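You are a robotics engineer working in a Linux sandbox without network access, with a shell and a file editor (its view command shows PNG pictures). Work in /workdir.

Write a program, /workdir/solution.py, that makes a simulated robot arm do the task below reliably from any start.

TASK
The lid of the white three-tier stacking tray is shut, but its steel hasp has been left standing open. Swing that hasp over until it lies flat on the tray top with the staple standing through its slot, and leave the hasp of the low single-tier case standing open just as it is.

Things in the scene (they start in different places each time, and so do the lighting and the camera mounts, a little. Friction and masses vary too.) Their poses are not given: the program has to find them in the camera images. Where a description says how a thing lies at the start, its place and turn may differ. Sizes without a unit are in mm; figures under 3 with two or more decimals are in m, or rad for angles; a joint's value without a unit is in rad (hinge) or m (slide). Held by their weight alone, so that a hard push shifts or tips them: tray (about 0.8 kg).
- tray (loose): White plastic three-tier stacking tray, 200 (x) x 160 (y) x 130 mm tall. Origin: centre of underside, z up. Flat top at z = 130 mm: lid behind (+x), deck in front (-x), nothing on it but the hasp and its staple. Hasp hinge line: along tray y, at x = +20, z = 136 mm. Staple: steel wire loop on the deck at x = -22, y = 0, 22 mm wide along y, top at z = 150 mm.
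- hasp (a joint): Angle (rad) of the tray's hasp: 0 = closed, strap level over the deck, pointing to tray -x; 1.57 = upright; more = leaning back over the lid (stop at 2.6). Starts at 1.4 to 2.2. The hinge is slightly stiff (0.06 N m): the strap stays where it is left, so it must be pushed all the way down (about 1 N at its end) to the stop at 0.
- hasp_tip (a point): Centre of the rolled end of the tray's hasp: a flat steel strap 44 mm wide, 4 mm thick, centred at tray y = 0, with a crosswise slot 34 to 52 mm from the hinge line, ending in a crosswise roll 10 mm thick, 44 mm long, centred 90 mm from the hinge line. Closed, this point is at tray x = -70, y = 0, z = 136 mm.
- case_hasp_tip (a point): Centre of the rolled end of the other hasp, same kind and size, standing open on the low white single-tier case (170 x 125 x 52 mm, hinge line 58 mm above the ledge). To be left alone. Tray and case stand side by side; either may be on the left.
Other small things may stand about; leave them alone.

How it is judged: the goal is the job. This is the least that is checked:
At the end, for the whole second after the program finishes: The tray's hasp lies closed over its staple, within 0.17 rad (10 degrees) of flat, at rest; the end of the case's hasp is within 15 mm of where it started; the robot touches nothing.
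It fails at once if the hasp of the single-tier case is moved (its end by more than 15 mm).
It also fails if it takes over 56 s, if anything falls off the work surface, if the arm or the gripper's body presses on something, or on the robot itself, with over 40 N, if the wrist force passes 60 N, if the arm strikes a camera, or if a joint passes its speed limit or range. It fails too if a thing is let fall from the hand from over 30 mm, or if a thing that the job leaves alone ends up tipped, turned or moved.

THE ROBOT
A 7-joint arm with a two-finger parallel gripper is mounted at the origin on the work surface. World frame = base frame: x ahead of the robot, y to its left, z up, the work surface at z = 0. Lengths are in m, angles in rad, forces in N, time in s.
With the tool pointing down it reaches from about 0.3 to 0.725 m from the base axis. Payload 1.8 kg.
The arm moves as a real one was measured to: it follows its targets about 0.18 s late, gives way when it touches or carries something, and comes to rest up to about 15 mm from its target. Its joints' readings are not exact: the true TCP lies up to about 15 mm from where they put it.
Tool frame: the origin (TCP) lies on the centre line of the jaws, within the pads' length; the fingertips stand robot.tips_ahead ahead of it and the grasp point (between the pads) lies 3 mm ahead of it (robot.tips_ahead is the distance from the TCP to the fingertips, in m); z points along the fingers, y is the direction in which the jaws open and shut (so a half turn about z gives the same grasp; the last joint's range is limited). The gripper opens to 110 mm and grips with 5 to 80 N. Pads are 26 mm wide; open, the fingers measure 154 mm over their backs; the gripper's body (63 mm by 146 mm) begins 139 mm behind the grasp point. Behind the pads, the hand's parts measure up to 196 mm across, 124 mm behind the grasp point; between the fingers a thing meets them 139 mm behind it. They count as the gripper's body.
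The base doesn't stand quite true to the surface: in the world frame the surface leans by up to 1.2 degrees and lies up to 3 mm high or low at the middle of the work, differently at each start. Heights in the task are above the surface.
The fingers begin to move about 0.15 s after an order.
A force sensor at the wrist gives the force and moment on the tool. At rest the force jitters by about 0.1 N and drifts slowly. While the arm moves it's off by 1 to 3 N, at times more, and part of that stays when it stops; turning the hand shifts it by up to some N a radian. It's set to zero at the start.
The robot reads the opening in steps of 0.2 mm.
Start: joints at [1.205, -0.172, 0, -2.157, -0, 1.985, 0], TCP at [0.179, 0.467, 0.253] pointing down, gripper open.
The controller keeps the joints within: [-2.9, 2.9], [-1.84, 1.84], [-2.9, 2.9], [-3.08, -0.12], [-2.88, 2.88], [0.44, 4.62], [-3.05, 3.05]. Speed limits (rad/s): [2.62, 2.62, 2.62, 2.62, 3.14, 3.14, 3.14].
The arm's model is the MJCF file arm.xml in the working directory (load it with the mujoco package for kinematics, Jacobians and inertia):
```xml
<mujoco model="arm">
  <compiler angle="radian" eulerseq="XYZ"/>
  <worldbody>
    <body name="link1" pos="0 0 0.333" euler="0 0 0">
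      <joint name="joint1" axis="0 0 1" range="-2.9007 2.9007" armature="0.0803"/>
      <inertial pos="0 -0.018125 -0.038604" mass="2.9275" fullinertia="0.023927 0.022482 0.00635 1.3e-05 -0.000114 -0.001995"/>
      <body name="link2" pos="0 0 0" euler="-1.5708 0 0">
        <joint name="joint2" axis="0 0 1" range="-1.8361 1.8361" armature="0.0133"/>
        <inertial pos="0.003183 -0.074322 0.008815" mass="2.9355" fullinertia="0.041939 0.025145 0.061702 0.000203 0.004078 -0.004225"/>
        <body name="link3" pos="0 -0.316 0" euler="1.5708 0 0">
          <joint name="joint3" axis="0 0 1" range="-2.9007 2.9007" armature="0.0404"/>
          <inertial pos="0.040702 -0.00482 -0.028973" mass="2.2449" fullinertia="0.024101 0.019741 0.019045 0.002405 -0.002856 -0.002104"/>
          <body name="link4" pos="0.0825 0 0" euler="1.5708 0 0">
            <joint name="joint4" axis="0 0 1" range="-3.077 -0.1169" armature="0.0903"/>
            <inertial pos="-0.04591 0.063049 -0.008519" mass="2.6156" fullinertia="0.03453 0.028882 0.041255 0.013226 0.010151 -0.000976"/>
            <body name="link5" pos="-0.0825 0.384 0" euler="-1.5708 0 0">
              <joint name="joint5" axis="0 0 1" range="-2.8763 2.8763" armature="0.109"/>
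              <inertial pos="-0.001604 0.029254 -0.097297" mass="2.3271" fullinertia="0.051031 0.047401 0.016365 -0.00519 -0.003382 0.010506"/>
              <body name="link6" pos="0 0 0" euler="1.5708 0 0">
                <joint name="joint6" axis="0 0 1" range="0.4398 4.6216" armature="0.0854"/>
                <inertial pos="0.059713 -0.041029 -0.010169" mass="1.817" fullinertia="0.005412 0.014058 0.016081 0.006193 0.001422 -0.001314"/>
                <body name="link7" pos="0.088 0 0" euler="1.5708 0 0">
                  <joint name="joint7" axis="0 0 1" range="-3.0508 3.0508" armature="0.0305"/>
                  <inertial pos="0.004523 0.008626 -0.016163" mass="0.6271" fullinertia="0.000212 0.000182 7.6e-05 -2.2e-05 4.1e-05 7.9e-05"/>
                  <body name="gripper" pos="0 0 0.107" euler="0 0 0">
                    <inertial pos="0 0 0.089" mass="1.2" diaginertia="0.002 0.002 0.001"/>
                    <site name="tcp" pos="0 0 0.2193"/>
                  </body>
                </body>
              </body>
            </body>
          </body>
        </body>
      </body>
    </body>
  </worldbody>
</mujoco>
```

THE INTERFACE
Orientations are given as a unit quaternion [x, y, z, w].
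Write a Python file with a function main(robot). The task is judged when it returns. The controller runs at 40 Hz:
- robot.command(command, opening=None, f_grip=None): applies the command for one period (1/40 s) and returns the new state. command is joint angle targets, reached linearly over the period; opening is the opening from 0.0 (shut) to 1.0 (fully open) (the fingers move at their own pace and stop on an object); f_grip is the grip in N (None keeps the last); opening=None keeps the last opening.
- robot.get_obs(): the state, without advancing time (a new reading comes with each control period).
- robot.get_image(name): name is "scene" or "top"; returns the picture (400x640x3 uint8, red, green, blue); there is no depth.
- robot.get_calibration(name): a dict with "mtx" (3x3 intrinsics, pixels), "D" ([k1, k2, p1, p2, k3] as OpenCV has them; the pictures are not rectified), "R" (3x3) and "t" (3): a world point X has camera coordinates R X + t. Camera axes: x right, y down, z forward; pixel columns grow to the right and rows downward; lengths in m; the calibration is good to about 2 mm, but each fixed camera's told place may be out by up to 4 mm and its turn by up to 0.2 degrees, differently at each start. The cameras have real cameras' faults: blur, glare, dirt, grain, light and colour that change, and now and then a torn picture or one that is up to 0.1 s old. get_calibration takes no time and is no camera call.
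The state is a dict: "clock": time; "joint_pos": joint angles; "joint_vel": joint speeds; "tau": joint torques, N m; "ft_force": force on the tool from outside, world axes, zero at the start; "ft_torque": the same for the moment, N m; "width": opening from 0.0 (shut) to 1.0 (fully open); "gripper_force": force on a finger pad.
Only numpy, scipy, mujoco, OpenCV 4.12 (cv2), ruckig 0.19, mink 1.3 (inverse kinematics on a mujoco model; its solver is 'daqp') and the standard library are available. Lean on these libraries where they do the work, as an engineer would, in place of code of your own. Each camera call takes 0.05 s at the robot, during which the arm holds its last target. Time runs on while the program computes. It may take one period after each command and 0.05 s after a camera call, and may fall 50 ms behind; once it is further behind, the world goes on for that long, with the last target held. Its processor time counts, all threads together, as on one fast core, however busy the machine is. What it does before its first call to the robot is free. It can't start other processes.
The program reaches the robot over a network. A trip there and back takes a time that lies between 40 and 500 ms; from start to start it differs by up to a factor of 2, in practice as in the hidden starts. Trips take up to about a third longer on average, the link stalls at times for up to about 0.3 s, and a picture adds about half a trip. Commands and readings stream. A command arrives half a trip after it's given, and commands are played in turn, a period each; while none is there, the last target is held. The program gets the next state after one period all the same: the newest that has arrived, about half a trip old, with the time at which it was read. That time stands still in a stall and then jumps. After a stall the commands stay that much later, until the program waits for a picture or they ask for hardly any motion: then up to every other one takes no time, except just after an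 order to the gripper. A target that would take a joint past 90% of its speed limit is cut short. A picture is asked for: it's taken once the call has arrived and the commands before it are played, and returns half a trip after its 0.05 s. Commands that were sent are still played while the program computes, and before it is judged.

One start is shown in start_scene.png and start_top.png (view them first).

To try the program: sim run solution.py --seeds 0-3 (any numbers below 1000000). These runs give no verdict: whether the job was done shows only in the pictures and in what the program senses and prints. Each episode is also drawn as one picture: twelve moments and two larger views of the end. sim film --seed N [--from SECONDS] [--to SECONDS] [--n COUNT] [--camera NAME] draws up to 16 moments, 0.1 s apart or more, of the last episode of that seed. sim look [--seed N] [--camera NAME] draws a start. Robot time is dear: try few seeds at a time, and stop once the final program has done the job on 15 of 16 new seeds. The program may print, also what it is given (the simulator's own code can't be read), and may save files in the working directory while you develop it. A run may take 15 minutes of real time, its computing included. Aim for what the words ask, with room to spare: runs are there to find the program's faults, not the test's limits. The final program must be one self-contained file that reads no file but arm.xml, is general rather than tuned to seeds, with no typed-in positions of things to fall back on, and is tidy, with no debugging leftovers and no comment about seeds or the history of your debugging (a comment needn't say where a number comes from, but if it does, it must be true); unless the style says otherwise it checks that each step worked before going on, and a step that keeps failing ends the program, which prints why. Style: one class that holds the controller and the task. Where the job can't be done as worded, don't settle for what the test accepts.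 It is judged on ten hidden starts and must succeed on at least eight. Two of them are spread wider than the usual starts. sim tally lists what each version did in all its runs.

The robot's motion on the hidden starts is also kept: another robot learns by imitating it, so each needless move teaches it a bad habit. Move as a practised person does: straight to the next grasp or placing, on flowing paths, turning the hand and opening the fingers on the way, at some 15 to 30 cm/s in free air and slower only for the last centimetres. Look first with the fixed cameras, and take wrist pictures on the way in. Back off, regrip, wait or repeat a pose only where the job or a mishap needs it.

View /workdir/start_scene.png

View /workdir/start_top.png

```bash
cd /workdir; ls -la; sim --help; for c in run film look tally; do sim $c --help; done; nproc; python -V; python -c "import matplotlib, PIL"
```

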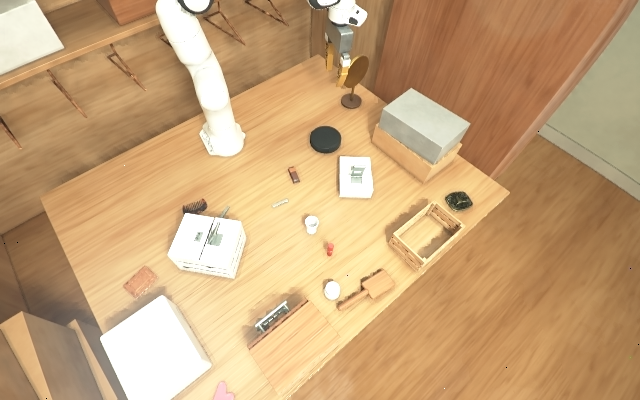

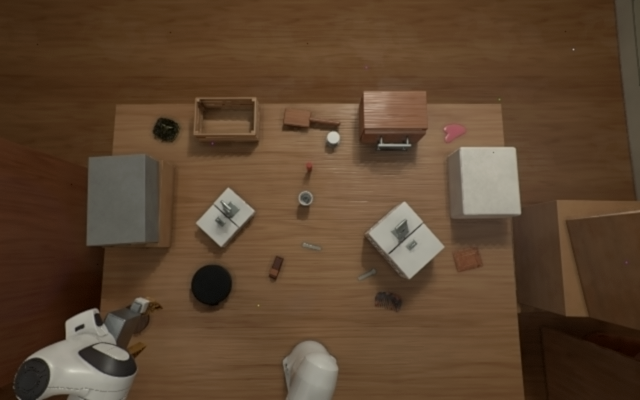

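```text
total 588
drwxr-xr-x  3 agent agent   4096 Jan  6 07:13 .
drwxr-xr-x 23 root  root    4096 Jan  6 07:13 ..
-rw-r--r--  1 agent agent   2522 Jan  1  1970 arm.xml
drwxr-xr-x  2 agent agent   4096 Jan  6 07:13 pics
-rw-r--r--  1 agent agent 334791 Jan  1  1970 start_scene.png
-rw-r--r--  1 agent agent 249267 Jan  1  1970 start_top.png
usage: sim [-h] {run,look,film,tally} ...

positional arguments:
  {run,look,film,tally}

options:
  -h, --help            show this help message and exit
usage: sim run [-h] [--seeds SEEDS] [--film] program

positional arguments:
  program

options:
  -h, --help     show this help message and exit
  --seeds SEEDS
  --film
usage: sim film [-h] [--seed SEED] [--from START] [--to STOP] [--n N]
                [--camera CAMERA]

options:
  -h, --help       show this help message and exit
  --seed SEED
  --from START
  --to STOP
  --n N
  --camera CAMERA
usage: sim look [-h] [--seed SEED] [--camera CAMERA]

options:
  -h, --help       show this help message and exit
  --seed SEED
  --camera CAMERA
usage: sim tally [-h] [program]

positional arguments:
  program

options:
  -h, --help  show this help message and exit
4
Python 3.13.15
Traceback (most recent call last):
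  File "<string>", line 1, in <module>
    import matplotlib, PIL
ModuleNotFoundError: No module named 'matplotlib'
```

```bash
cd /workdir; for s in 0 1 2 3; do sim look --seed $s; done; sim look --seed 0 --camera top; ls -la pics
```

```text
picture: /workdir/pics/look_1.png
picture: /workdir/pics/look_2.png
picture: /workdir/pics/look_3.png
picture: /workdir/pics/look_4.png
picture: /workdir/pics/look_5.png
total 1856
drwxr-xr-x 2 agent agent   4096 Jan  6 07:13 .
drwxr-xr-x 3 agent agent   4096 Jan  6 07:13 ..
-rw-r--r-- 1 agent agent 578005 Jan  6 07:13 look_1.png
-rw-r--r-- 1 agent agent 348307 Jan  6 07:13 look_2.png
-rw-r--r-- 1 agent agent 348921 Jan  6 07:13 look_3.png
-rw-r--r-- 1 agent agent 344153 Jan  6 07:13 look_4.png
-rw-r--r-- 1 agent agent 256543 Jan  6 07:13 look_5.png
```

View /workdir/pics/look_1.png

View /workdir/pics/look_2.png

View /workdir/pics/look_5.png

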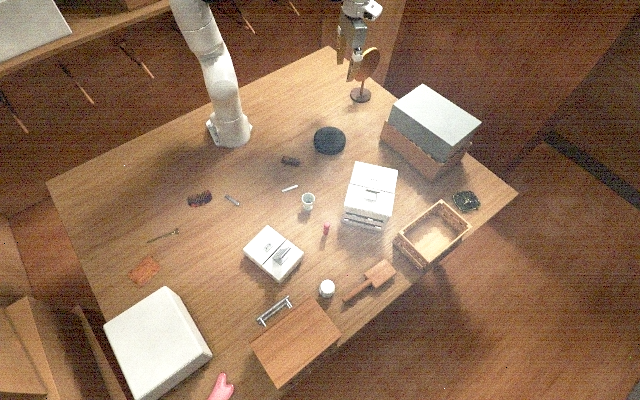

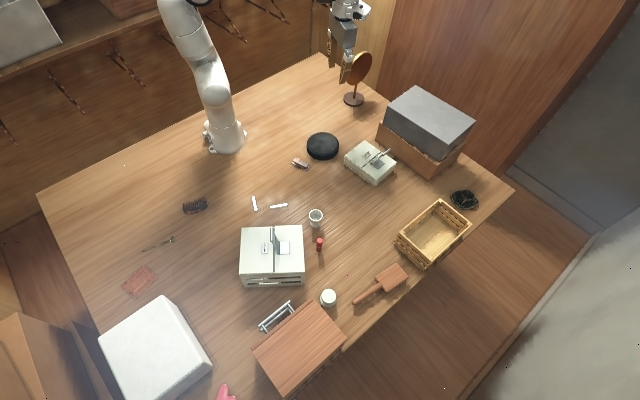

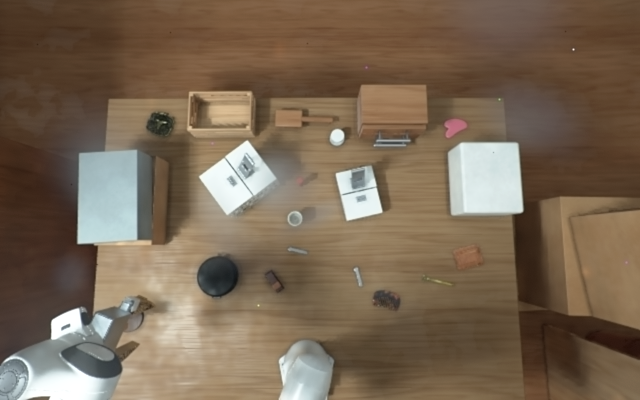

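```bash
cd /workdir; mkdir -p data dev; cat > dev/capture.py <<'E'
import numpy as np, pickle, time, os
def main(robot):
    d={'cal':{n:robot.get_calibration(n) for n in('scene','top')},'img':{'scene':[],'top':[]}}
    print(robot.tips_ahead, [a for a in dir(robot) if not a.startswith('_')])
    print(robot.get_obs())
    for i in range(3):
        for n in('scene','top'):
            d['img'][n].append(robot.get_image(n)); print(n,robot.get_obs()['clock'],end='; ')
    k=str(abs(int(d['cal']['top']['t'][0]*1e9)))
    print('KEY',k)
    pickle.dump(d,open('/workdir/data/%s.pkl'%k,'wb'))
    print(d['cal'])
E
sim run dev/capture.py --seeds 0-7 > dev/cap0.log; head -60 dev/cap0.log; grep -n KEY dev/cap0.log; ls data
```

```text
seed 0: ran (3.11 s)
  peaks (forces smoothed over 0.04 s; joint_speed as a share of its limit): {'wrist_N': 0.08, 'joint_speed': 0.0}
  printed:
    0.022 ['Unreachable', 'command', 'get_calibration', 'get_image', 'get_obs', 'tips_ahead']
    {'clock': 0.0, 'joint_pos': array([ 1.20498403e+00, -1.72755812e-01, -6.88107280e-05, -2.15579846e+00,
            1.53264549e-07,  1.98488713e+00,  2.99722993e-05]), 'joint_vel': array([-0.00388018, -0.00167021, -0.0032193 , -0.00024785,  0.00171863,
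            0.0061796 ,  0.00050044]), 'tau': array([ -0.11656871, -27.14610319,  -0.29060223,  24.76504049,
             0.71646425,   2.51508365,   0.1731758 ]), 'ft_force': array([0., 0., 0.]), 'ft_torque': array([-0.00337922, -0.00218581, -0.00508289]), 'gripper_force': 0.0, 'width': 1.0003981900452488}
    scene 0.2167; top 0.5167; scene 0.8167; top 1.1167; scene 1.4167; top 1.725; KEY 44141094
    {'scene': {'mtx': array([[326.06,   0.  , 300.79],
           [  0.  , 324.72, 206.64],
           [  0.  ,   0.  ,   1.  ]]), 'D': array([ 0.023, -0.038,  0.   ,  0.   ,  0.   ]), 'R': array([[ 0.60517269,  0.79603173,  0.00997517],
           [ 0.68915837, -0.51756868, -0.50713252],
           [-0.39853074,  0.31377723, -0.86181036]]), 't': array([-0.29784862, -0.31249557,  1.46274875])}, 'top': {'mtx': array([[356.42222222,   0.        , 319.5       ],
           [  0.        , 356.42222222, 199.5       ],
           [  0.        ,   0.        ,   1.        ]]), 'D': array([-0.05,  0.06,  0.  ,  0.  ,  0.  ]), 'R': array([[-0.00591583, -0.99994231, -0.00896585],
           [-0.99276777,  0.006948  , -0.11984944],
           [ 0.11990482,  0.008192  , -0.99275159]]), 't': array([-0.04414109,  0.56080583,  1.22560712])}}
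seed 1: ran (3.14 s)
  peaks (forces smoothed over 0.04 s; joint_speed as a share of its limit): {'wrist_N': 0.07, 'joint_speed': 0.0}
  printed:
    0.022 ['Unreachable', 'command', 'get_calibration', 'get_image', 'get_obs', 'tips_ahead']
    {'clock': 0.0, 'joint_pos': array([ 1.20500341e+00, -1.72717321e-01, -2.69394579e-05, -2.15580651e+00,
            5.49933760e-06,  1.98493180e+00, -8.05961697e-06]), 'joint_vel': array([-0.0033219 , -0.00018421,  0.00398359,  0.00296045,  0.00232581,
            0.00283836,  0.00160634]), 'tau': array([ -0.4286737 , -26.63081357,  -0.65493678,  24.88850953,
             0.7117154 ,   2.57272947,   0.17341477]), 'ft_force': array([0., 0., 0.]), 'ft_torque': array([ 0.00501585, -0.01147603,  0.0033953 ]), 'gripper_force': 0.0, 'width': 1.0003981900452488}
    scene 0.2167; top 0.525; scene 0.8333; top 1.1417; scene 1.45; top 1.7583; KEY 23452045
    {'scene': {'mtx': array([[326.06,   0.  , 300.79],
           [  0.  , 324.72, 206.64],
           [  0.  ,   0.  ,   1.  ]]), 'D': array([ 0.023, -0.038,  0.   ,  0.   ,  0.   ]), 'R': array([[ 0.63312298,  0.77402768, -0.00603674],
           [ 0.64996804, -0.53585017, -0.53889345],
           [-0.42035323,  0.33726214, -0.84235231]]), 't': array([-0.32176687, -0.28591978,  1.44686114])}, 'top': {'mtx': array([[356.42222222,   0.        , 319.5       ],
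           [  0.        , 356.42222222, 199.5       ],
           [  0.        ,   0.        ,   1.        ]]), 'D': array([-0.05,  0.06,  0.  ,  0.  ,  0.  ]), 'R': array([[-2.01237821e-02, -9.99797346e-01, -5.47108157e-04],
           [-9.93415826e-01,  2.00570593e-02, -1.12794995e-01],
           [ 1.12783111e-01, -1.72635601e-03, -9.93618131e-01]]), 't': array([-0.02345205,  0.56086927,  1.25046707])}}
seed 2: ran (3.43 s)
  peaks (forces smoothed over 0.04 s; joint_speed as a share of its limit): {'wrist_N': 0.06, 'joint_speed': 0.0}
  printed:
    0.022 ['Unreachable', 'command', 'get_calibration', 'get_image', 'get_obs', 'tips_ahead']
    {'clock': 0.0, 'joint_pos': array([ 1.20502906e+00, -1.72742264e-01, -1.02547435e-04, -2.15580254e+00,
           -1.53940815e-05,  1.98495421e+00,  4.86706495e-06]), 'joint_vel': array([ 0.00240811,  0.00136698,  0.00217889, -0.00294179,  0.00156681,
            0.00133205,  0.00066701]), 'tau': array([ -0.04005699, -27.25968952,  -0.21033242,  24.73786979,
             0.7225941 ,   2.5032836 ,   0.16221643]), 'ft_force': array([0., 0., 0.]), 'ft_torque': array([ 0.00126322,  0.00659032, -0.00358933]), 'gripper_force': 0.0, 'width': 1.0003981900452488}
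    scene 0.2583; top 0.6083; scene 0.9667; top 1.325; scene 1.675; top 2.0333; KEY 57506853
    {'scene': {'mtx': array([[326.06,   0.  , 300.79],
           [  0.  , 324.72, 206.64],
           [  0.  ,   0.  ,   1.  ]]), 'D': array([ 0.023, -0.038,  0.   ,  0.   ,  0.   ]), 'R': array([[ 0.59707589,  0.80218293,  0.00170878],
           [ 0.69321567, -0.51489577, -0.50431575],
           [-0.40367364,  0.30229933, -0.86351764]]), 't': array([-0.28915735, -0.33595671,  1.45842741])}, 'top': {'mtx': array([[356.42222222,   0.        , 319.5       ],
           [  0.        , 356.42222222, 199.5       ],
           [  0.        ,   0.        ,   1.        ]]), 'D': array([-0.05,  0.06,  0.  ,  0.  ,  0.  ]), 'R': array([[ 0.01478087, -0.99980164,  0.0133496 ],
           [-0.99174189, -0.01636015, -0.12720207],
           [ 0.12739524, -0.0113592 , -0.99178698]]), 't': array([-0.05750685,  0.56137819,  1.24381368])}}
seed 3: ran (3.55 s)
  peaks (forces smoothed over 0.04 s; joint_speed as a share of its limit): {'wrist_N': 0.06, 'joint_speed': 0.0}
  printed:
    0.022 ['Unreachable', 'command', 'get_calibration', 'get_image', 'get_obs', 'tips_ahead']
    {'clock': 0.0, 'joint_pos': array([ 1.20500904e+00, -1.72744229e-01, -2.85772679e-04, -2.15580542e+00,
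            3.12774741e-05,  1.98492818e+00,  1.07866554e-05]), 'joint_vel': array([ 3.87932174e-04,  2.24088176e-03, -6.69635538e-04, -2.04672098e-03,
9:    scene 0.2167; top 0.5167; scene 0.8167; top 1.1167; scene 1.4167; top 1.725; KEY 44141094
27:    scene 0.2167; top 0.525; scene 0.8333; top 1.1417; scene 1.45; top 1.7583; KEY 23452045
45:    scene 0.2583; top 0.6083; scene 0.9667; top 1.325; scene 1.675; top 2.0333; KEY 57506853
63:    scene 0.2667; top 0.6417; scene 1.0083; top 1.3833; scene 1.775; top 2.1333; KEY 31030401
81:    scene 0.2417; top 0.5917; scene 0.9333; top 1.275; scene 1.625; top 1.9667; KEY 33684345
99:    scene 0.1833; top 0.4417; scene 0.7; top 0.9583; scene 1.2083; top 1.4583; KEY 37690311
117:    scene 0.2333; top 0.5583; scene 0.8917; top 1.2333; scene 1.5583; top 1.8917; KEY 55584039
135:    scene 0.2167; top 0.5167; scene 0.8083; top 1.1; scene 1.4; top 1.6833; KEY 36920569
23452045.pkl
31030401.pkl
33684345.pkl
36920569.pkl
37690311.pkl
44141094.pkl
55584039.pkl
57506853.pkl
```

```bash
cd /workdir; cat > dev/ren.sh <<'E'
awk '/^seed/{s=$2;sub(":","",s)} /KEY/{print $NF, s}' $1 | while read k s; do mv data/$k.pkl data/s$s.pkl; done
E
sh dev/ren.sh dev/cap0.log; ls data
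cat > dev/ortho.py <<'E'
import numpy as np,cv2,pickle,sys
def proj(c,P):
    X=P@c['R'].T+c['t'];x=X[...,:2]/X[...,2:];r=(x**2).sum(-1,keepdims=True);x=x*(1+c['D'][0]*r+c['D'][1]*r*r)
    return x*np.diag(c['mtx'])[:2]+c['mtx'][:2,2]
def ortho(img,c,z,res=.002):
    xs=np.arange(.85,.15,-res);ys=np.arange(.6,-.6,-res)
    X,Y=np.meshgrid(xs,ys,indexing='ij');uv=proj(c,np.stack([X,Y,X*0+z],-1)).astype('f')
    return cv2.remap(img,uv[...,0],uv[...,1],cv2.INTER_CUBIC)
if __name__=='__main__':
  rows=[]
  for s in map(int,sys.argv[1:]):
    d=pickle.load(open(f'data/s{s}.pkl','rb'))
    rows.append(np.hstack([ortho(d['img'][n][0],d['cal'][n],.13,.0015) for n in('top','scene')]))
    print([(-d['cal'][n]['R'].T@d['cal'][n]['t']).round(2) for n in('top','scene')])
  cv2.imwrite('dev/o.png',np.vstack(rows)[...,::-1])
E
python dev/ortho.py 0 1 2 3; cp dev/o.png dev/o1.png; python dev/ortho.py 4 5 6 7
```

View /workdir/dev/o1.png

View /workdir/dev/o.png

```text
s0.pkl
s1.pkl
s2.pkl
s3.pkl
s4.pkl
s5.pkl
s6.pkl
s7.pkl
[array([ 0.41, -0.06,  1.28]), array([ 0.98, -0.38,  1.11])]
[array([ 0.42, -0.03,  1.31]), array([ 1.  , -0.39,  1.06])]
[array([ 0.4 , -0.03,  1.31]), array([ 0.99, -0.38,  1.09])]
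[array([ 0.39, -0.04,  1.3 ]), array([ 0.97, -0.39,  1.1 ])]
[array([ 0.41, -0.04,  1.31]), array([ 1.01, -0.35,  1.09])]
[array([ 0.4 , -0.04,  1.29]), array([ 0.98, -0.4 ,  1.09])]
[array([ 0.45, -0.05,  1.3 ]), array([ 0.99, -0.38,  1.09])]
[array([ 0.38, -0.06,  1.29]), array([ 0.96, -0.41,  1.07])]
```

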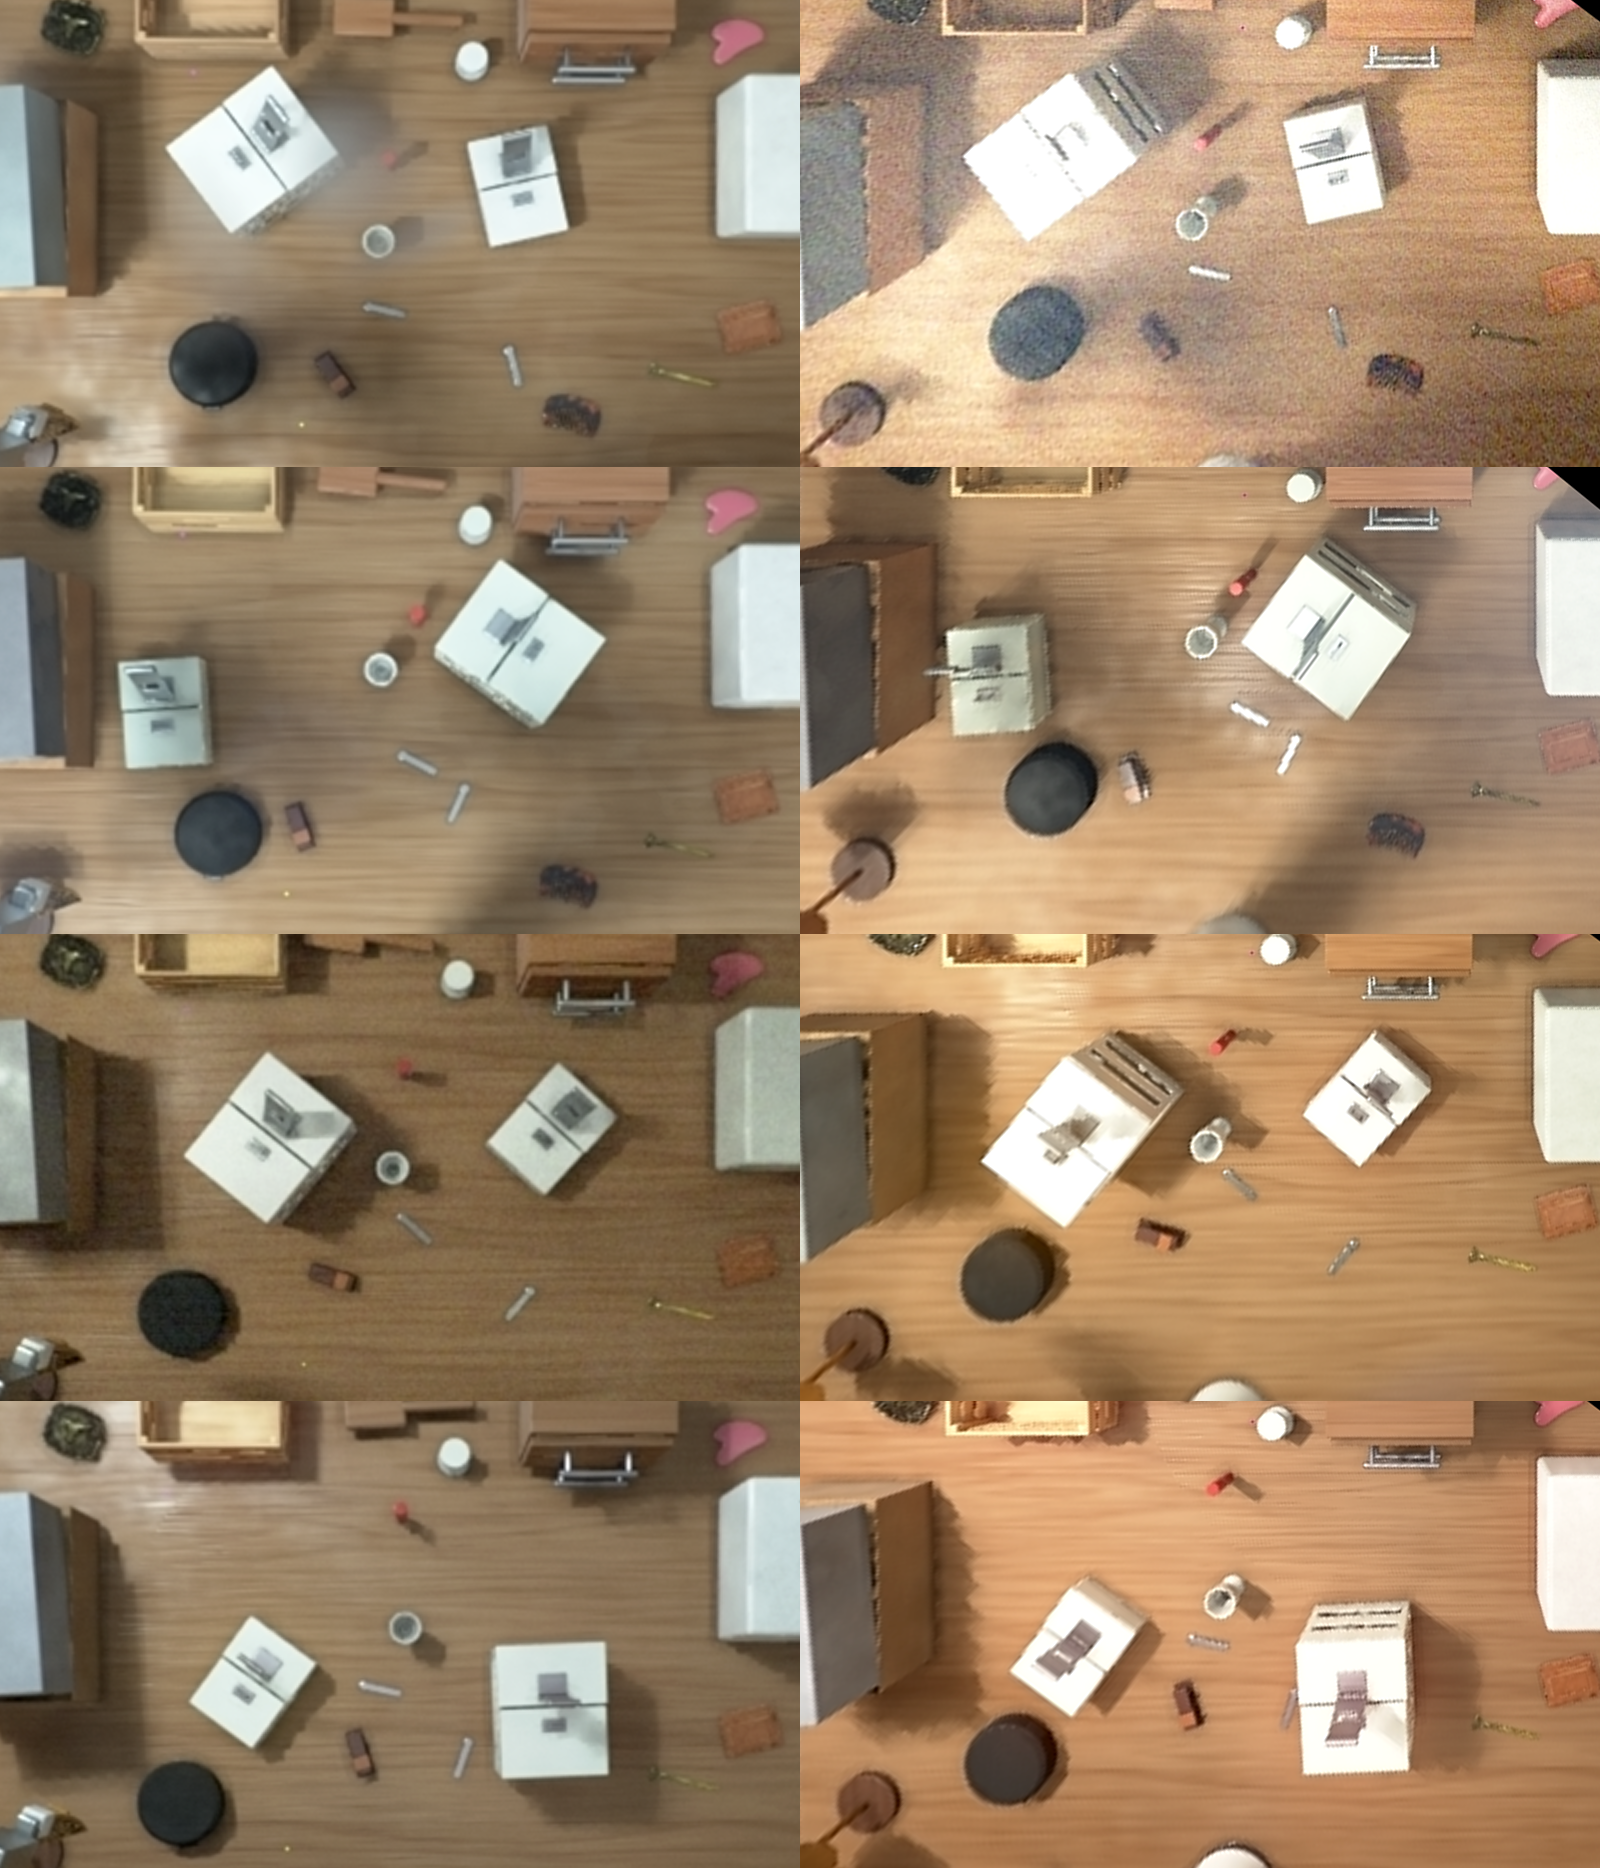

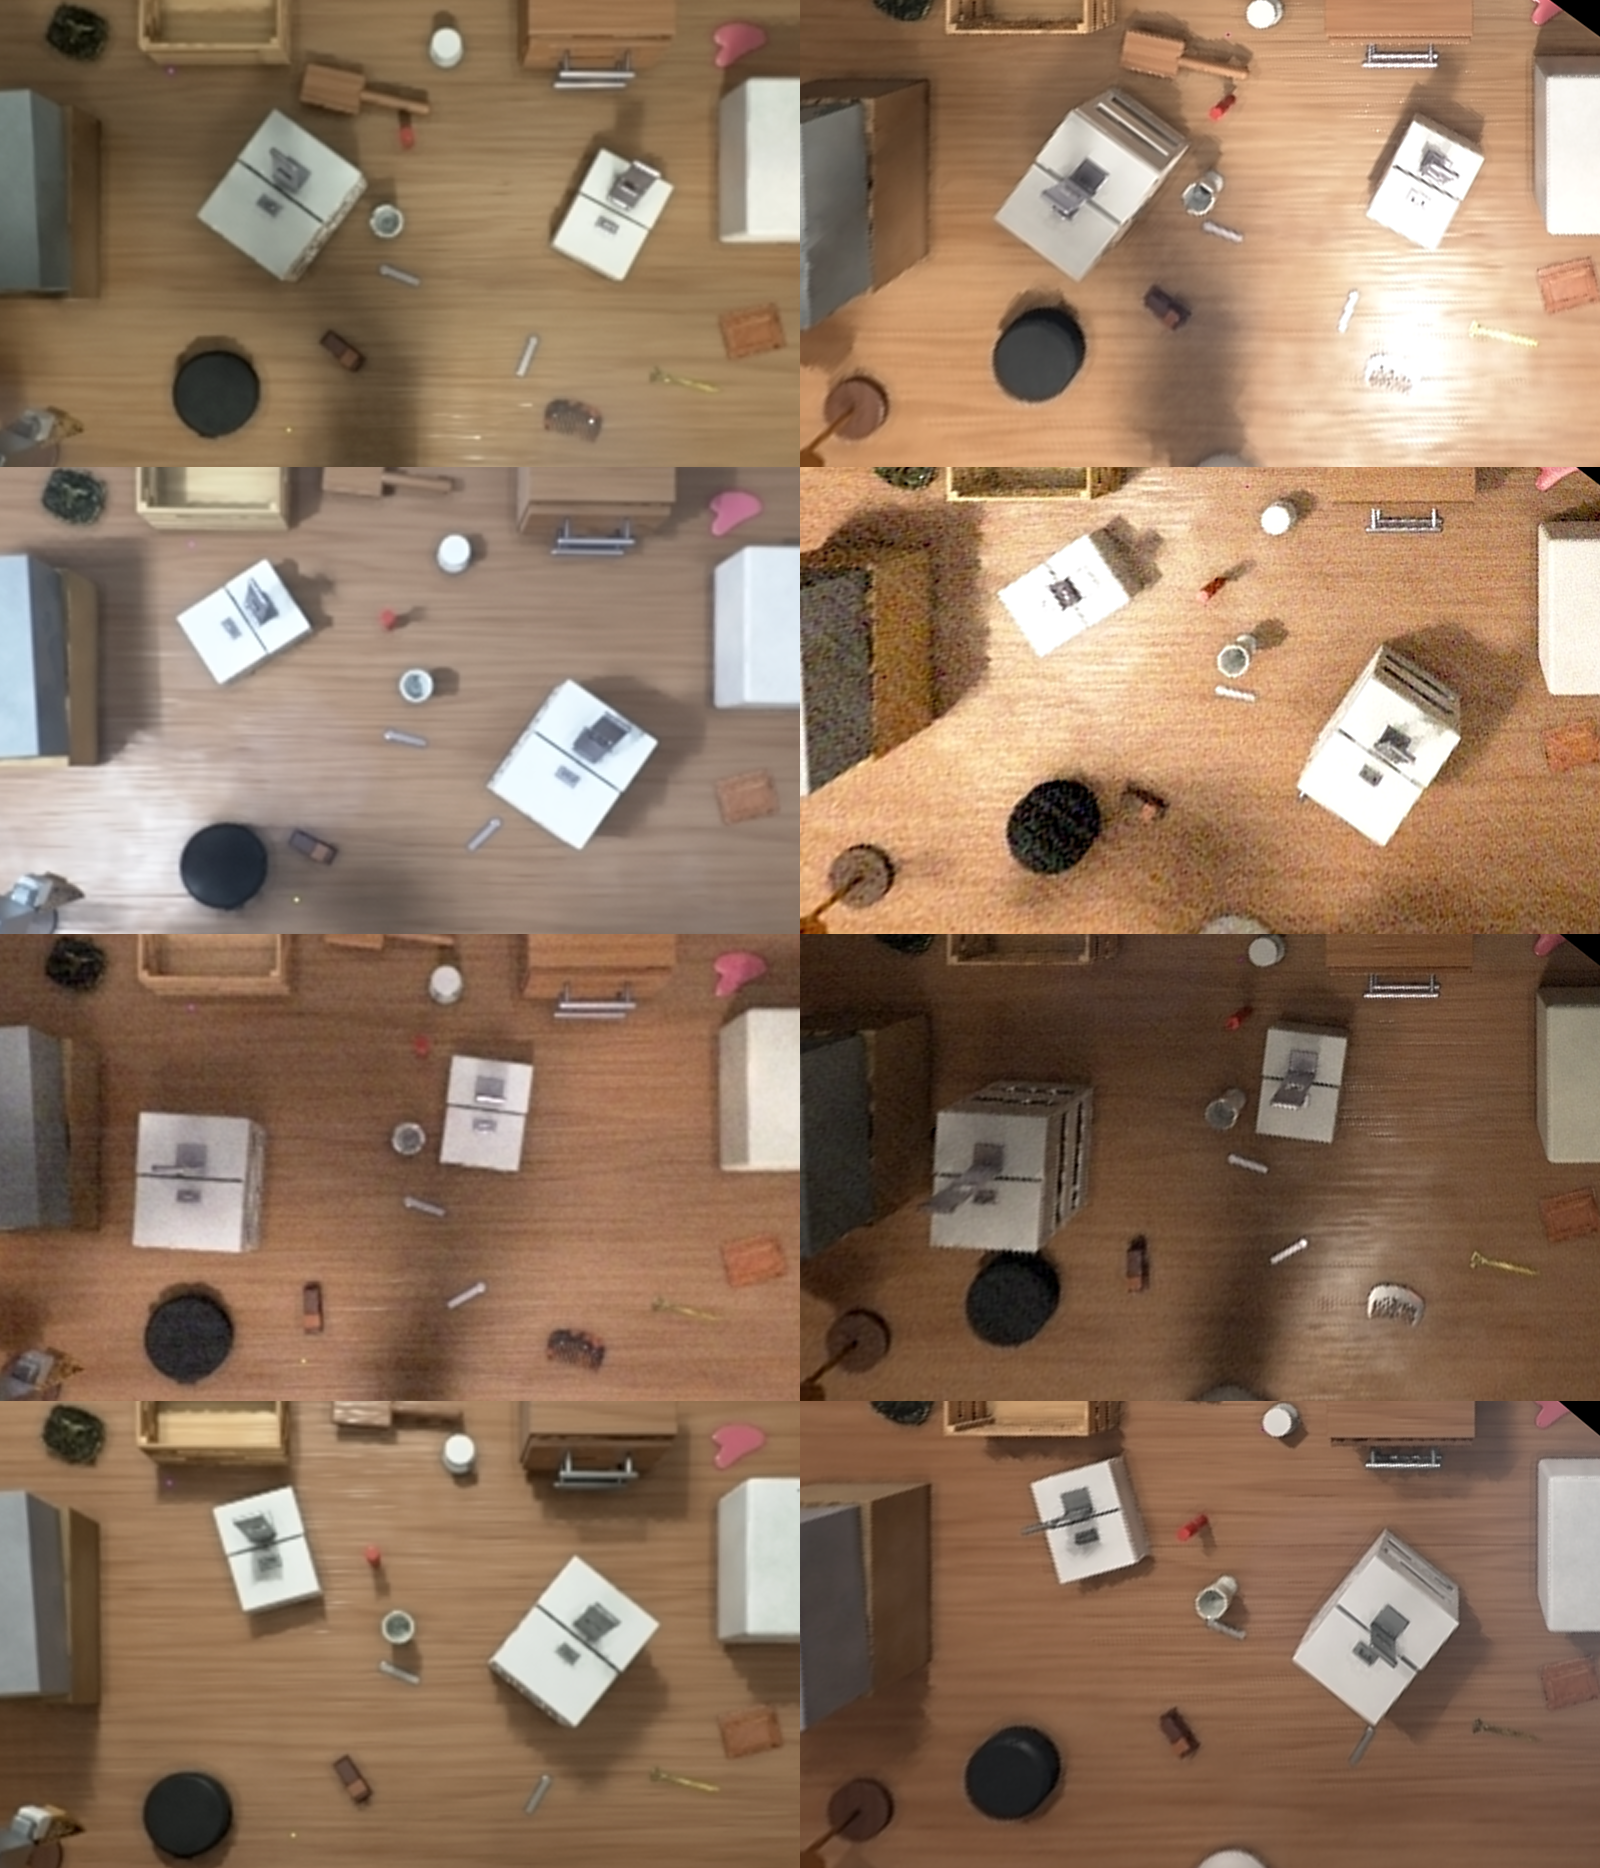

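```bash
cd /workdir; cat > dev/per.py <<'E'
import numpy as np,cv2,pickle,sys,time
from scipy.optimize import minimize
from scipy.ndimage import map_coordinates
cv2.setNumThreads(1)
SIZE=np.array([.2,.16,.13])
def project(c,P):
    X=P@c['R'].T+c['t'];x=X[...,:2]/X[...,2:];r=(x**2).sum(-1,keepdims=True);x=x*(1+c['D'][0]*r+c['D'][1]*r*r)
    return x*np.diag(c['mtx'])[:2]+c['mtx'][:2,2]
def to_world(pose,P):
    c,s=np.cos(pose[2]),np.sin(pose[2])
    return P@np.array([[c,s,0],[-s,c,0],[0,0,1]])+[pose[0],pose[1],0]
def sample(img,c,P):
    uv=project(c,P).astype('f')
    return cv2.remap(img,uv[...,0],uv[...,1],cv2.INTER_LINEAR,borderMode=cv2.BORDER_REPLICATE)
def white(img):
    return cv2.GaussianBlur(np.log(img[...,2].astype('f')+15),(0,0),.7)
def outline(n=14):
    t=np.linspace(-.88,.88,n);o=np.ones(n)
    p=np.array([np.c_[o,t],np.c_[-o,t],np.c_[t,o],np.c_[t,-o]])*SIZE[:2]/2
    nn=np.array([[1,0],[-1,0],[0,1],[0,-1.]])
    return p,nn
def coarse(W,cal):
    res=.005
    xs=np.arange(.05,.95,res);ys=np.arange(-.7,.7,res)
    G=np.stack(np.meshgrid(xs,ys,[.13],indexing='ij'),-1)[:,:,0]
    out=[]
    grads={}
    for n in W:
        o=cv2.GaussianBlur(sample(W[n],cal[n],G),(0,0),1.0)
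        grads[n]=np.gradient(o)
    p,nn=outline(8);m=27
    H,Wd=G.shape[0]-2*m,G.shape[1]-2*m
    yaws=np.radians(np.arange(-90,90,5));S=[]
    for yaw in yaws:
        R=np.array([[np.cos(yaw),np.sin(yaw)],[-np.sin(yaw),np.cos(yaw)]])
        sides=[]
        for pts,nv in zip(p@R,nn@R):
            e=sum(np.clip(-(g[0]*nv[0]+g[1]*nv[1]),0,.15)-.5*np.minimum(np.abs(g[1]*nv[0]-g[0]*nv[1]),.15) for g in grads.values()).astype('f')
            sides.append(np.sqrt(np.maximum(sum(e[i:i+H,j:j+Wd] for i,j in np.rint(pts/res).astype(int)+m)/8,0)))
        S.append(sum(sides))
    S=np.array(S)
    for k in range(3):
        a,i,j=np.unravel_index(S.argmax(),S.shape)
        out.append((S[a,i,j],np.array([xs[i+m],ys[j+m],yaws[a]])))
        S[:,max(i-14,0):i+15,max(j-14,0):j+15]=0
    return out
def refine(w,c,pose):
    p,nn=outline()
    P=np.concatenate([p,np.full(p.shape[:2]+(1,),.13)],-1);N=np.c_[nn,np.zeros(4)][:,None]*.003
    PP=np.concatenate([P-N,P+N])
    sc=np.array([1,1,10])
    def f(d):
        v=sample(w,c,to_world(pose+d*sc,PP));return -np.clip(v[:4]-v[4:],-.1,.7).mean()
    r=minimize(f,np.zeros(3),method='Nelder-Mead',options=dict(initial_simplex=np.vstack([np.zeros(3),np.eye(3)*.004]),xatol=2e-4,fatol=1e-3))
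    return pose+r.x*sc,-r.fun
if __name__=='__main__':
  rows=[]
  for s in map(int,sys.argv[1:]):
    d=pickle.load(open(f'data/s{s}.pkl','rb'));cal=d['cal']
    t=time.time();W={n:white(d['img'][n][0]) for n in cal}
    cs=coarse(W,cal);t1=time.time()-t
    ps={n:refine(W[n],cal[n],cs[0][1]) for n in cal}
    print(s,[round(float(c[0]),2) for c in cs],cs[0][1].round(3),{n:(v[0].round(4),round(float(v[1]),2)) for n,v in ps.items()},round(t1,2),round(time.time()-t,2))
    a=np.arange(.125,-.125,-.000625);G=np.stack(np.meshgrid(a,a,[.13],indexing='ij'),-1)[:,:,0]
    col=[]
    for n in('top','scene'):
        uv=project(cal[n],to_world(ps[n][0],G)).astype('f')
        im=cv2.remap(np.mean(d['img'][n],0).astype('u1'),uv[...,0],uv[...,1],cv2.INTER_CUBIC)
        cv2.rectangle(im,(72,40),(328,360),(255,0,0),1);col.append(im)
    rows.append(np.hstack(col))
  cv2.imwrite('dev/o.png',np.vstack([np.hstack(rows[i:i+2]) for i in range(0,len(rows),2)])[...,::-1])
E
python dev/per.py 0 1 2 3 4 5 6 7
```

View /workdir/dev/o.png

```text
0 [1.8, 1.28, 1.03] [ 0.62   0.225 -0.96 ] {'scene': (array([ 0.6156,  0.2273, -0.9143]), 0.19), 'top': (array([ 0.627 ,  0.2241, -0.9102]), 0.34)} 0.1 0.1
1 [1.98, 1.24, 1.06] [ 0.59  -0.185  0.96 ] {'scene': (array([ 0.5941, -0.1883,  0.9267]), 0.46), 'top': (array([ 0.5889, -0.1816,  0.9275]), 0.47)} 0.08 0.08
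2 [2.09, 1.09, 1.06] [ 0.54   0.2   -0.698] {'scene': (array([ 0.5379,  0.2029, -0.6818]), 0.34), 'top': (array([ 0.5448,  0.1996, -0.6814]), 0.48)} 0.08 0.08
3 [1.97, 1.14, 1.09] [ 0.39  -0.225  0.   ] {'scene': (array([ 0.393 , -0.2294,  0.0463]), 0.37), 'top': (array([ 0.387 , -0.2301,  0.0418]), 0.48)} 0.08 0.09
4 [2.02, 1.1, 1.06] [ 0.555  0.185 -0.611] {'scene': (array([ 0.5566,  0.1872, -0.6225]), 0.31), 'top': (array([ 0.5601,  0.1835, -0.6305]), 0.44)} 0.08 0.09
5 [2.04, 1.14, 1.12] [ 0.41  -0.26  -0.611] {'scene': (array([ 0.4085, -0.2666, -0.6118]), 0.39), 'top': (array([ 0.4028, -0.2627, -0.6216]), 0.38)} 0.08 0.09
6 [2.06, 1.21, 1.17] [ 0.48   0.315 -0.087] {'scene': (array([ 0.4793,  0.3188, -0.0588]), 0.4), 'top': (array([ 0.4788,  0.3156, -0.0563]), 0.44)} 0.08 0.09
7 [2.03, 1.32, 1.14] [ 0.495 -0.26  -0.698] {'scene': (array([ 0.491 , -0.2623, -0.6827]), 0.38), 'top': (array([ 0.4901, -0.2627, -0.6859]), 0.49)} 0.08 0.09
```

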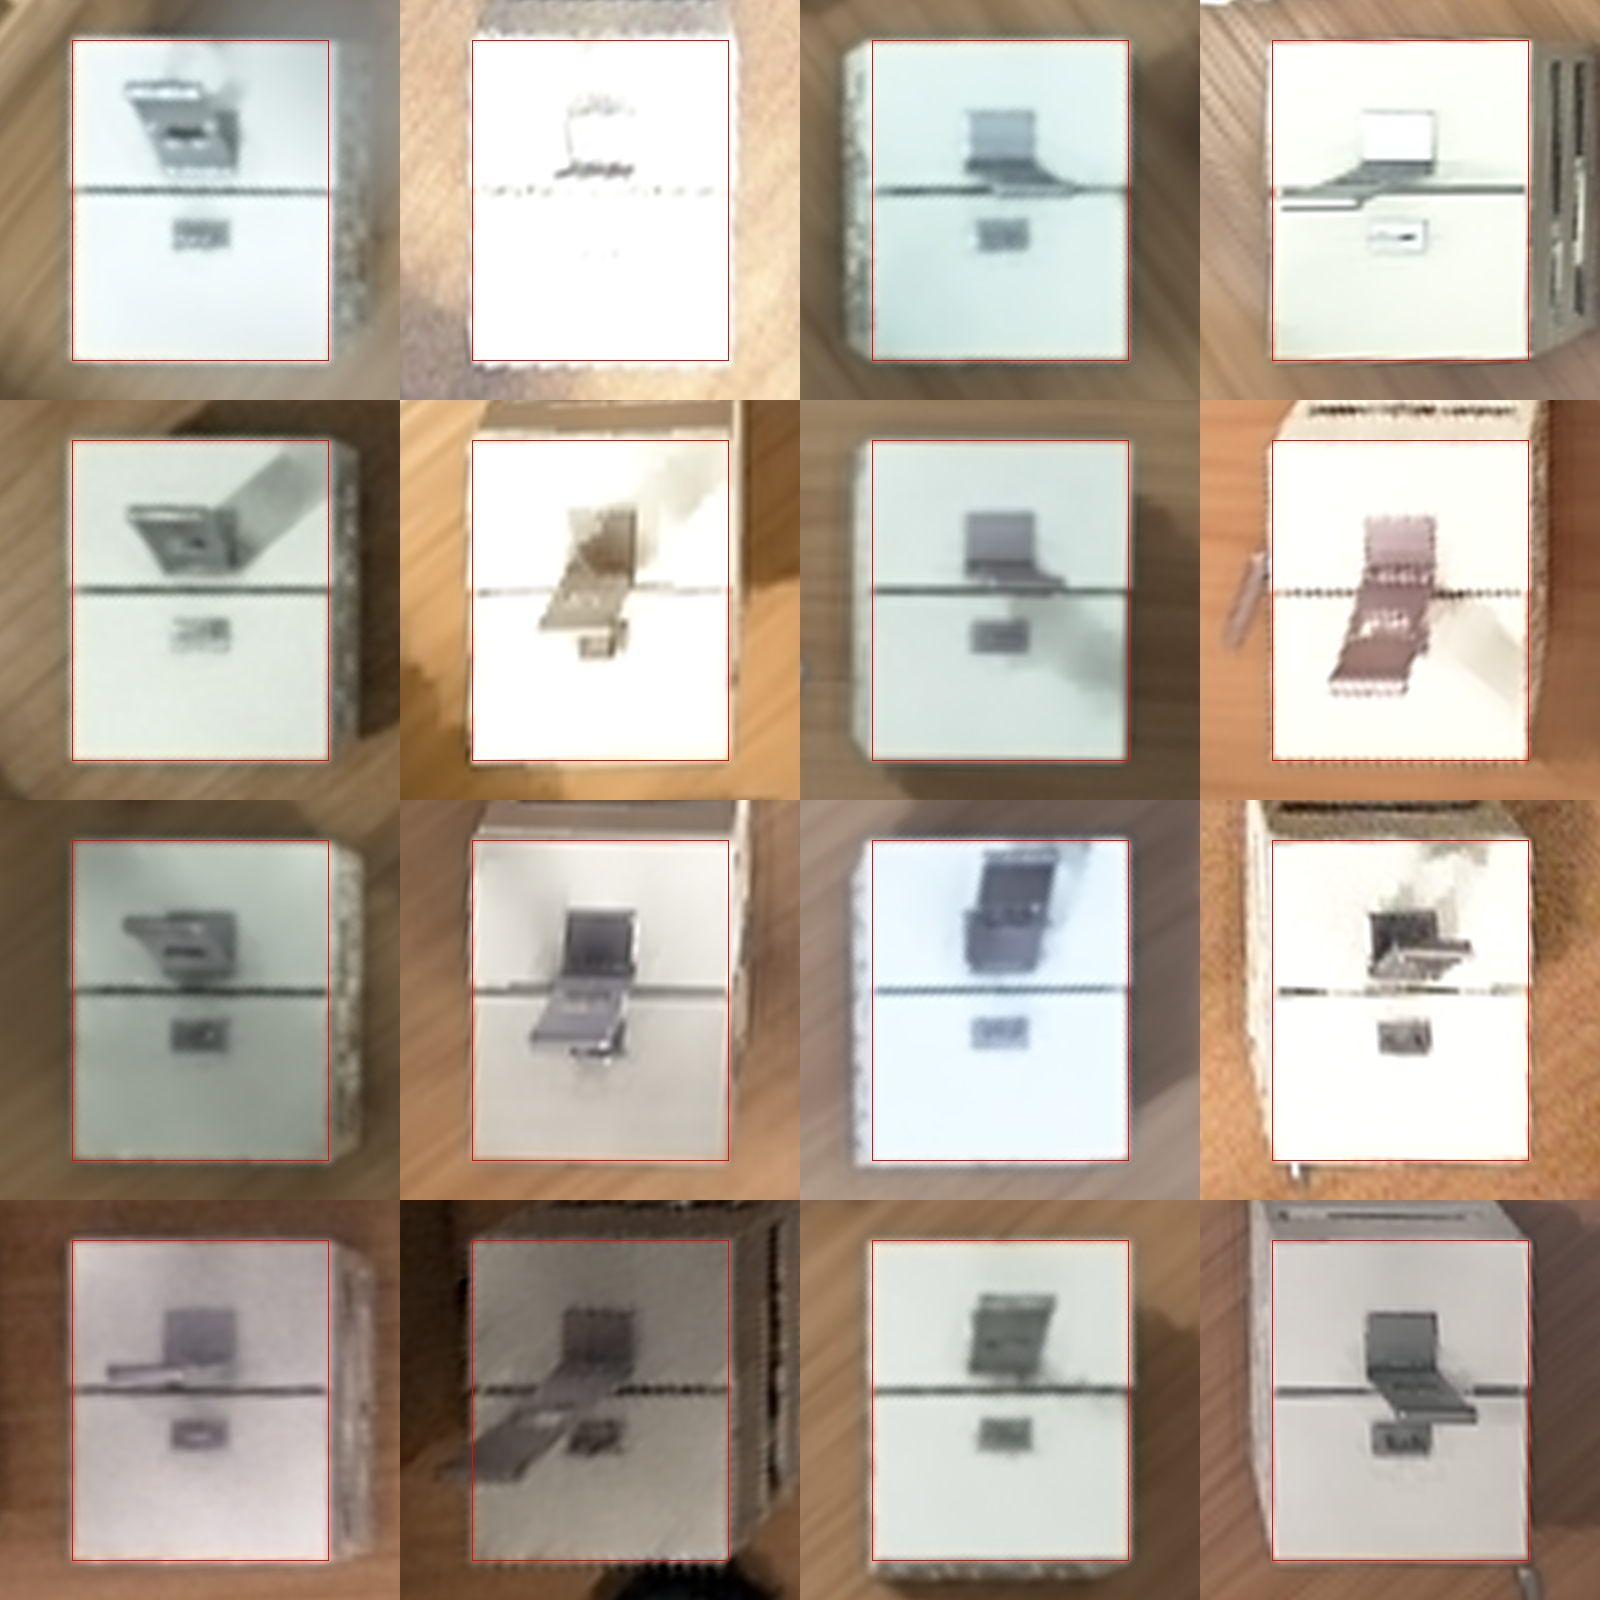

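```bash
cd /workdir; cat > dev/probe.py <<'E'
import numpy as np, mujoco, mink, pickle, cv2
from scipy.spatial.transform import Rotation as Rot, Slerp
m=mujoco.MjModel.from_xml_path('arm.xml');cfg=mink.Configuration(m)
task=mink.FrameTask('tcp','site',1.,.3,lm_damping=1e-3);post=mink.PostureTask(m,1e-3)
def fk(q):
    cfg.update(q);T=cfg.get_transform_frame_to_world('tcp','site');return T.translation().copy(),T.rotation().as_matrix()
def ik(q,p,R):
    cfg.update(q);post.set_target(q);task.set_target(mink.SE3.from_rotation_and_translation(mink.SO3.from_matrix(R),p))
    for _ in range(3): cfg.integrate_inplace(mink.solve_ik(cfg,[task,post],1.,'daqp',1e-6),1.)
    return cfg.q.copy()
def main(robot):
    o=robot.get_obs();q=o['joint_pos'].copy();log=[];ims=[]
    p,R=fk(q);print(p,R.round(2))
    def go(p1,R1,T):
        nonlocal q,p,R
        sl=Slerp([0,1],Rot.from_matrix([R,R1]));n=int(T*40)
        for i in range(1,n+21):
            u=min(i/n,1);u=u**3*(10-15*u+6*u*u)
            pt=p+(p1-p)*u;q=ik(q,pt,sl(u).as_matrix());o=robot.command(q,opening=0.,f_grip=20)
            log.append(np.r_[o['clock'],pt,fk(o['joint_pos'])[0],o['ft_force'],o['width'],q,o['joint_pos']])
        p,R=p1,R1
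        ims.append((o['joint_pos'],{n:robot.get_image(n) for n in('scene','top')}))
    D=np.diag([1.,-1,-1])
    Z=lambda a:Rot.from_euler('z',a).as_matrix()
    go(np.array([.5,0,.3]),Z(.6)@D,2.5)
    go(np.array([.55,-.15,.55]),Rot.from_rotvec(np.array([-.45,-.9,0])*.0).as_matrix()@Z(-.45)@D,2.)
    go(np.array([.62,-.05,.85]),Rot.from_rotvec(np.array([0,-1.57,0])).as_matrix()@D,3.)
    go(p,R@Z(1.2),1.5)
    pickle.dump((np.array(log),ims,{n:robot.get_calibration(n) for n in('scene','top')}),open('data/probe.pk','wb'))
E
sim run dev/probe.py --seeds 3
```

```text
seed 3: ran (15.35 s)
  peaks (forces smoothed over 0.04 s; joint_speed as a share of its limit): {'wrist_N': 5.01, 'joint_speed': 0.7}
  printed:
    [0.17911882 0.46729552 0.25406697] [[ 0.36  0.93  0.  ]
     [ 0.93 -0.36  0.  ]
     [ 0.   -0.   -1.  ]]
seed 3 drawn, picture: /workdir/pics/film_9_3.png
1 run
```

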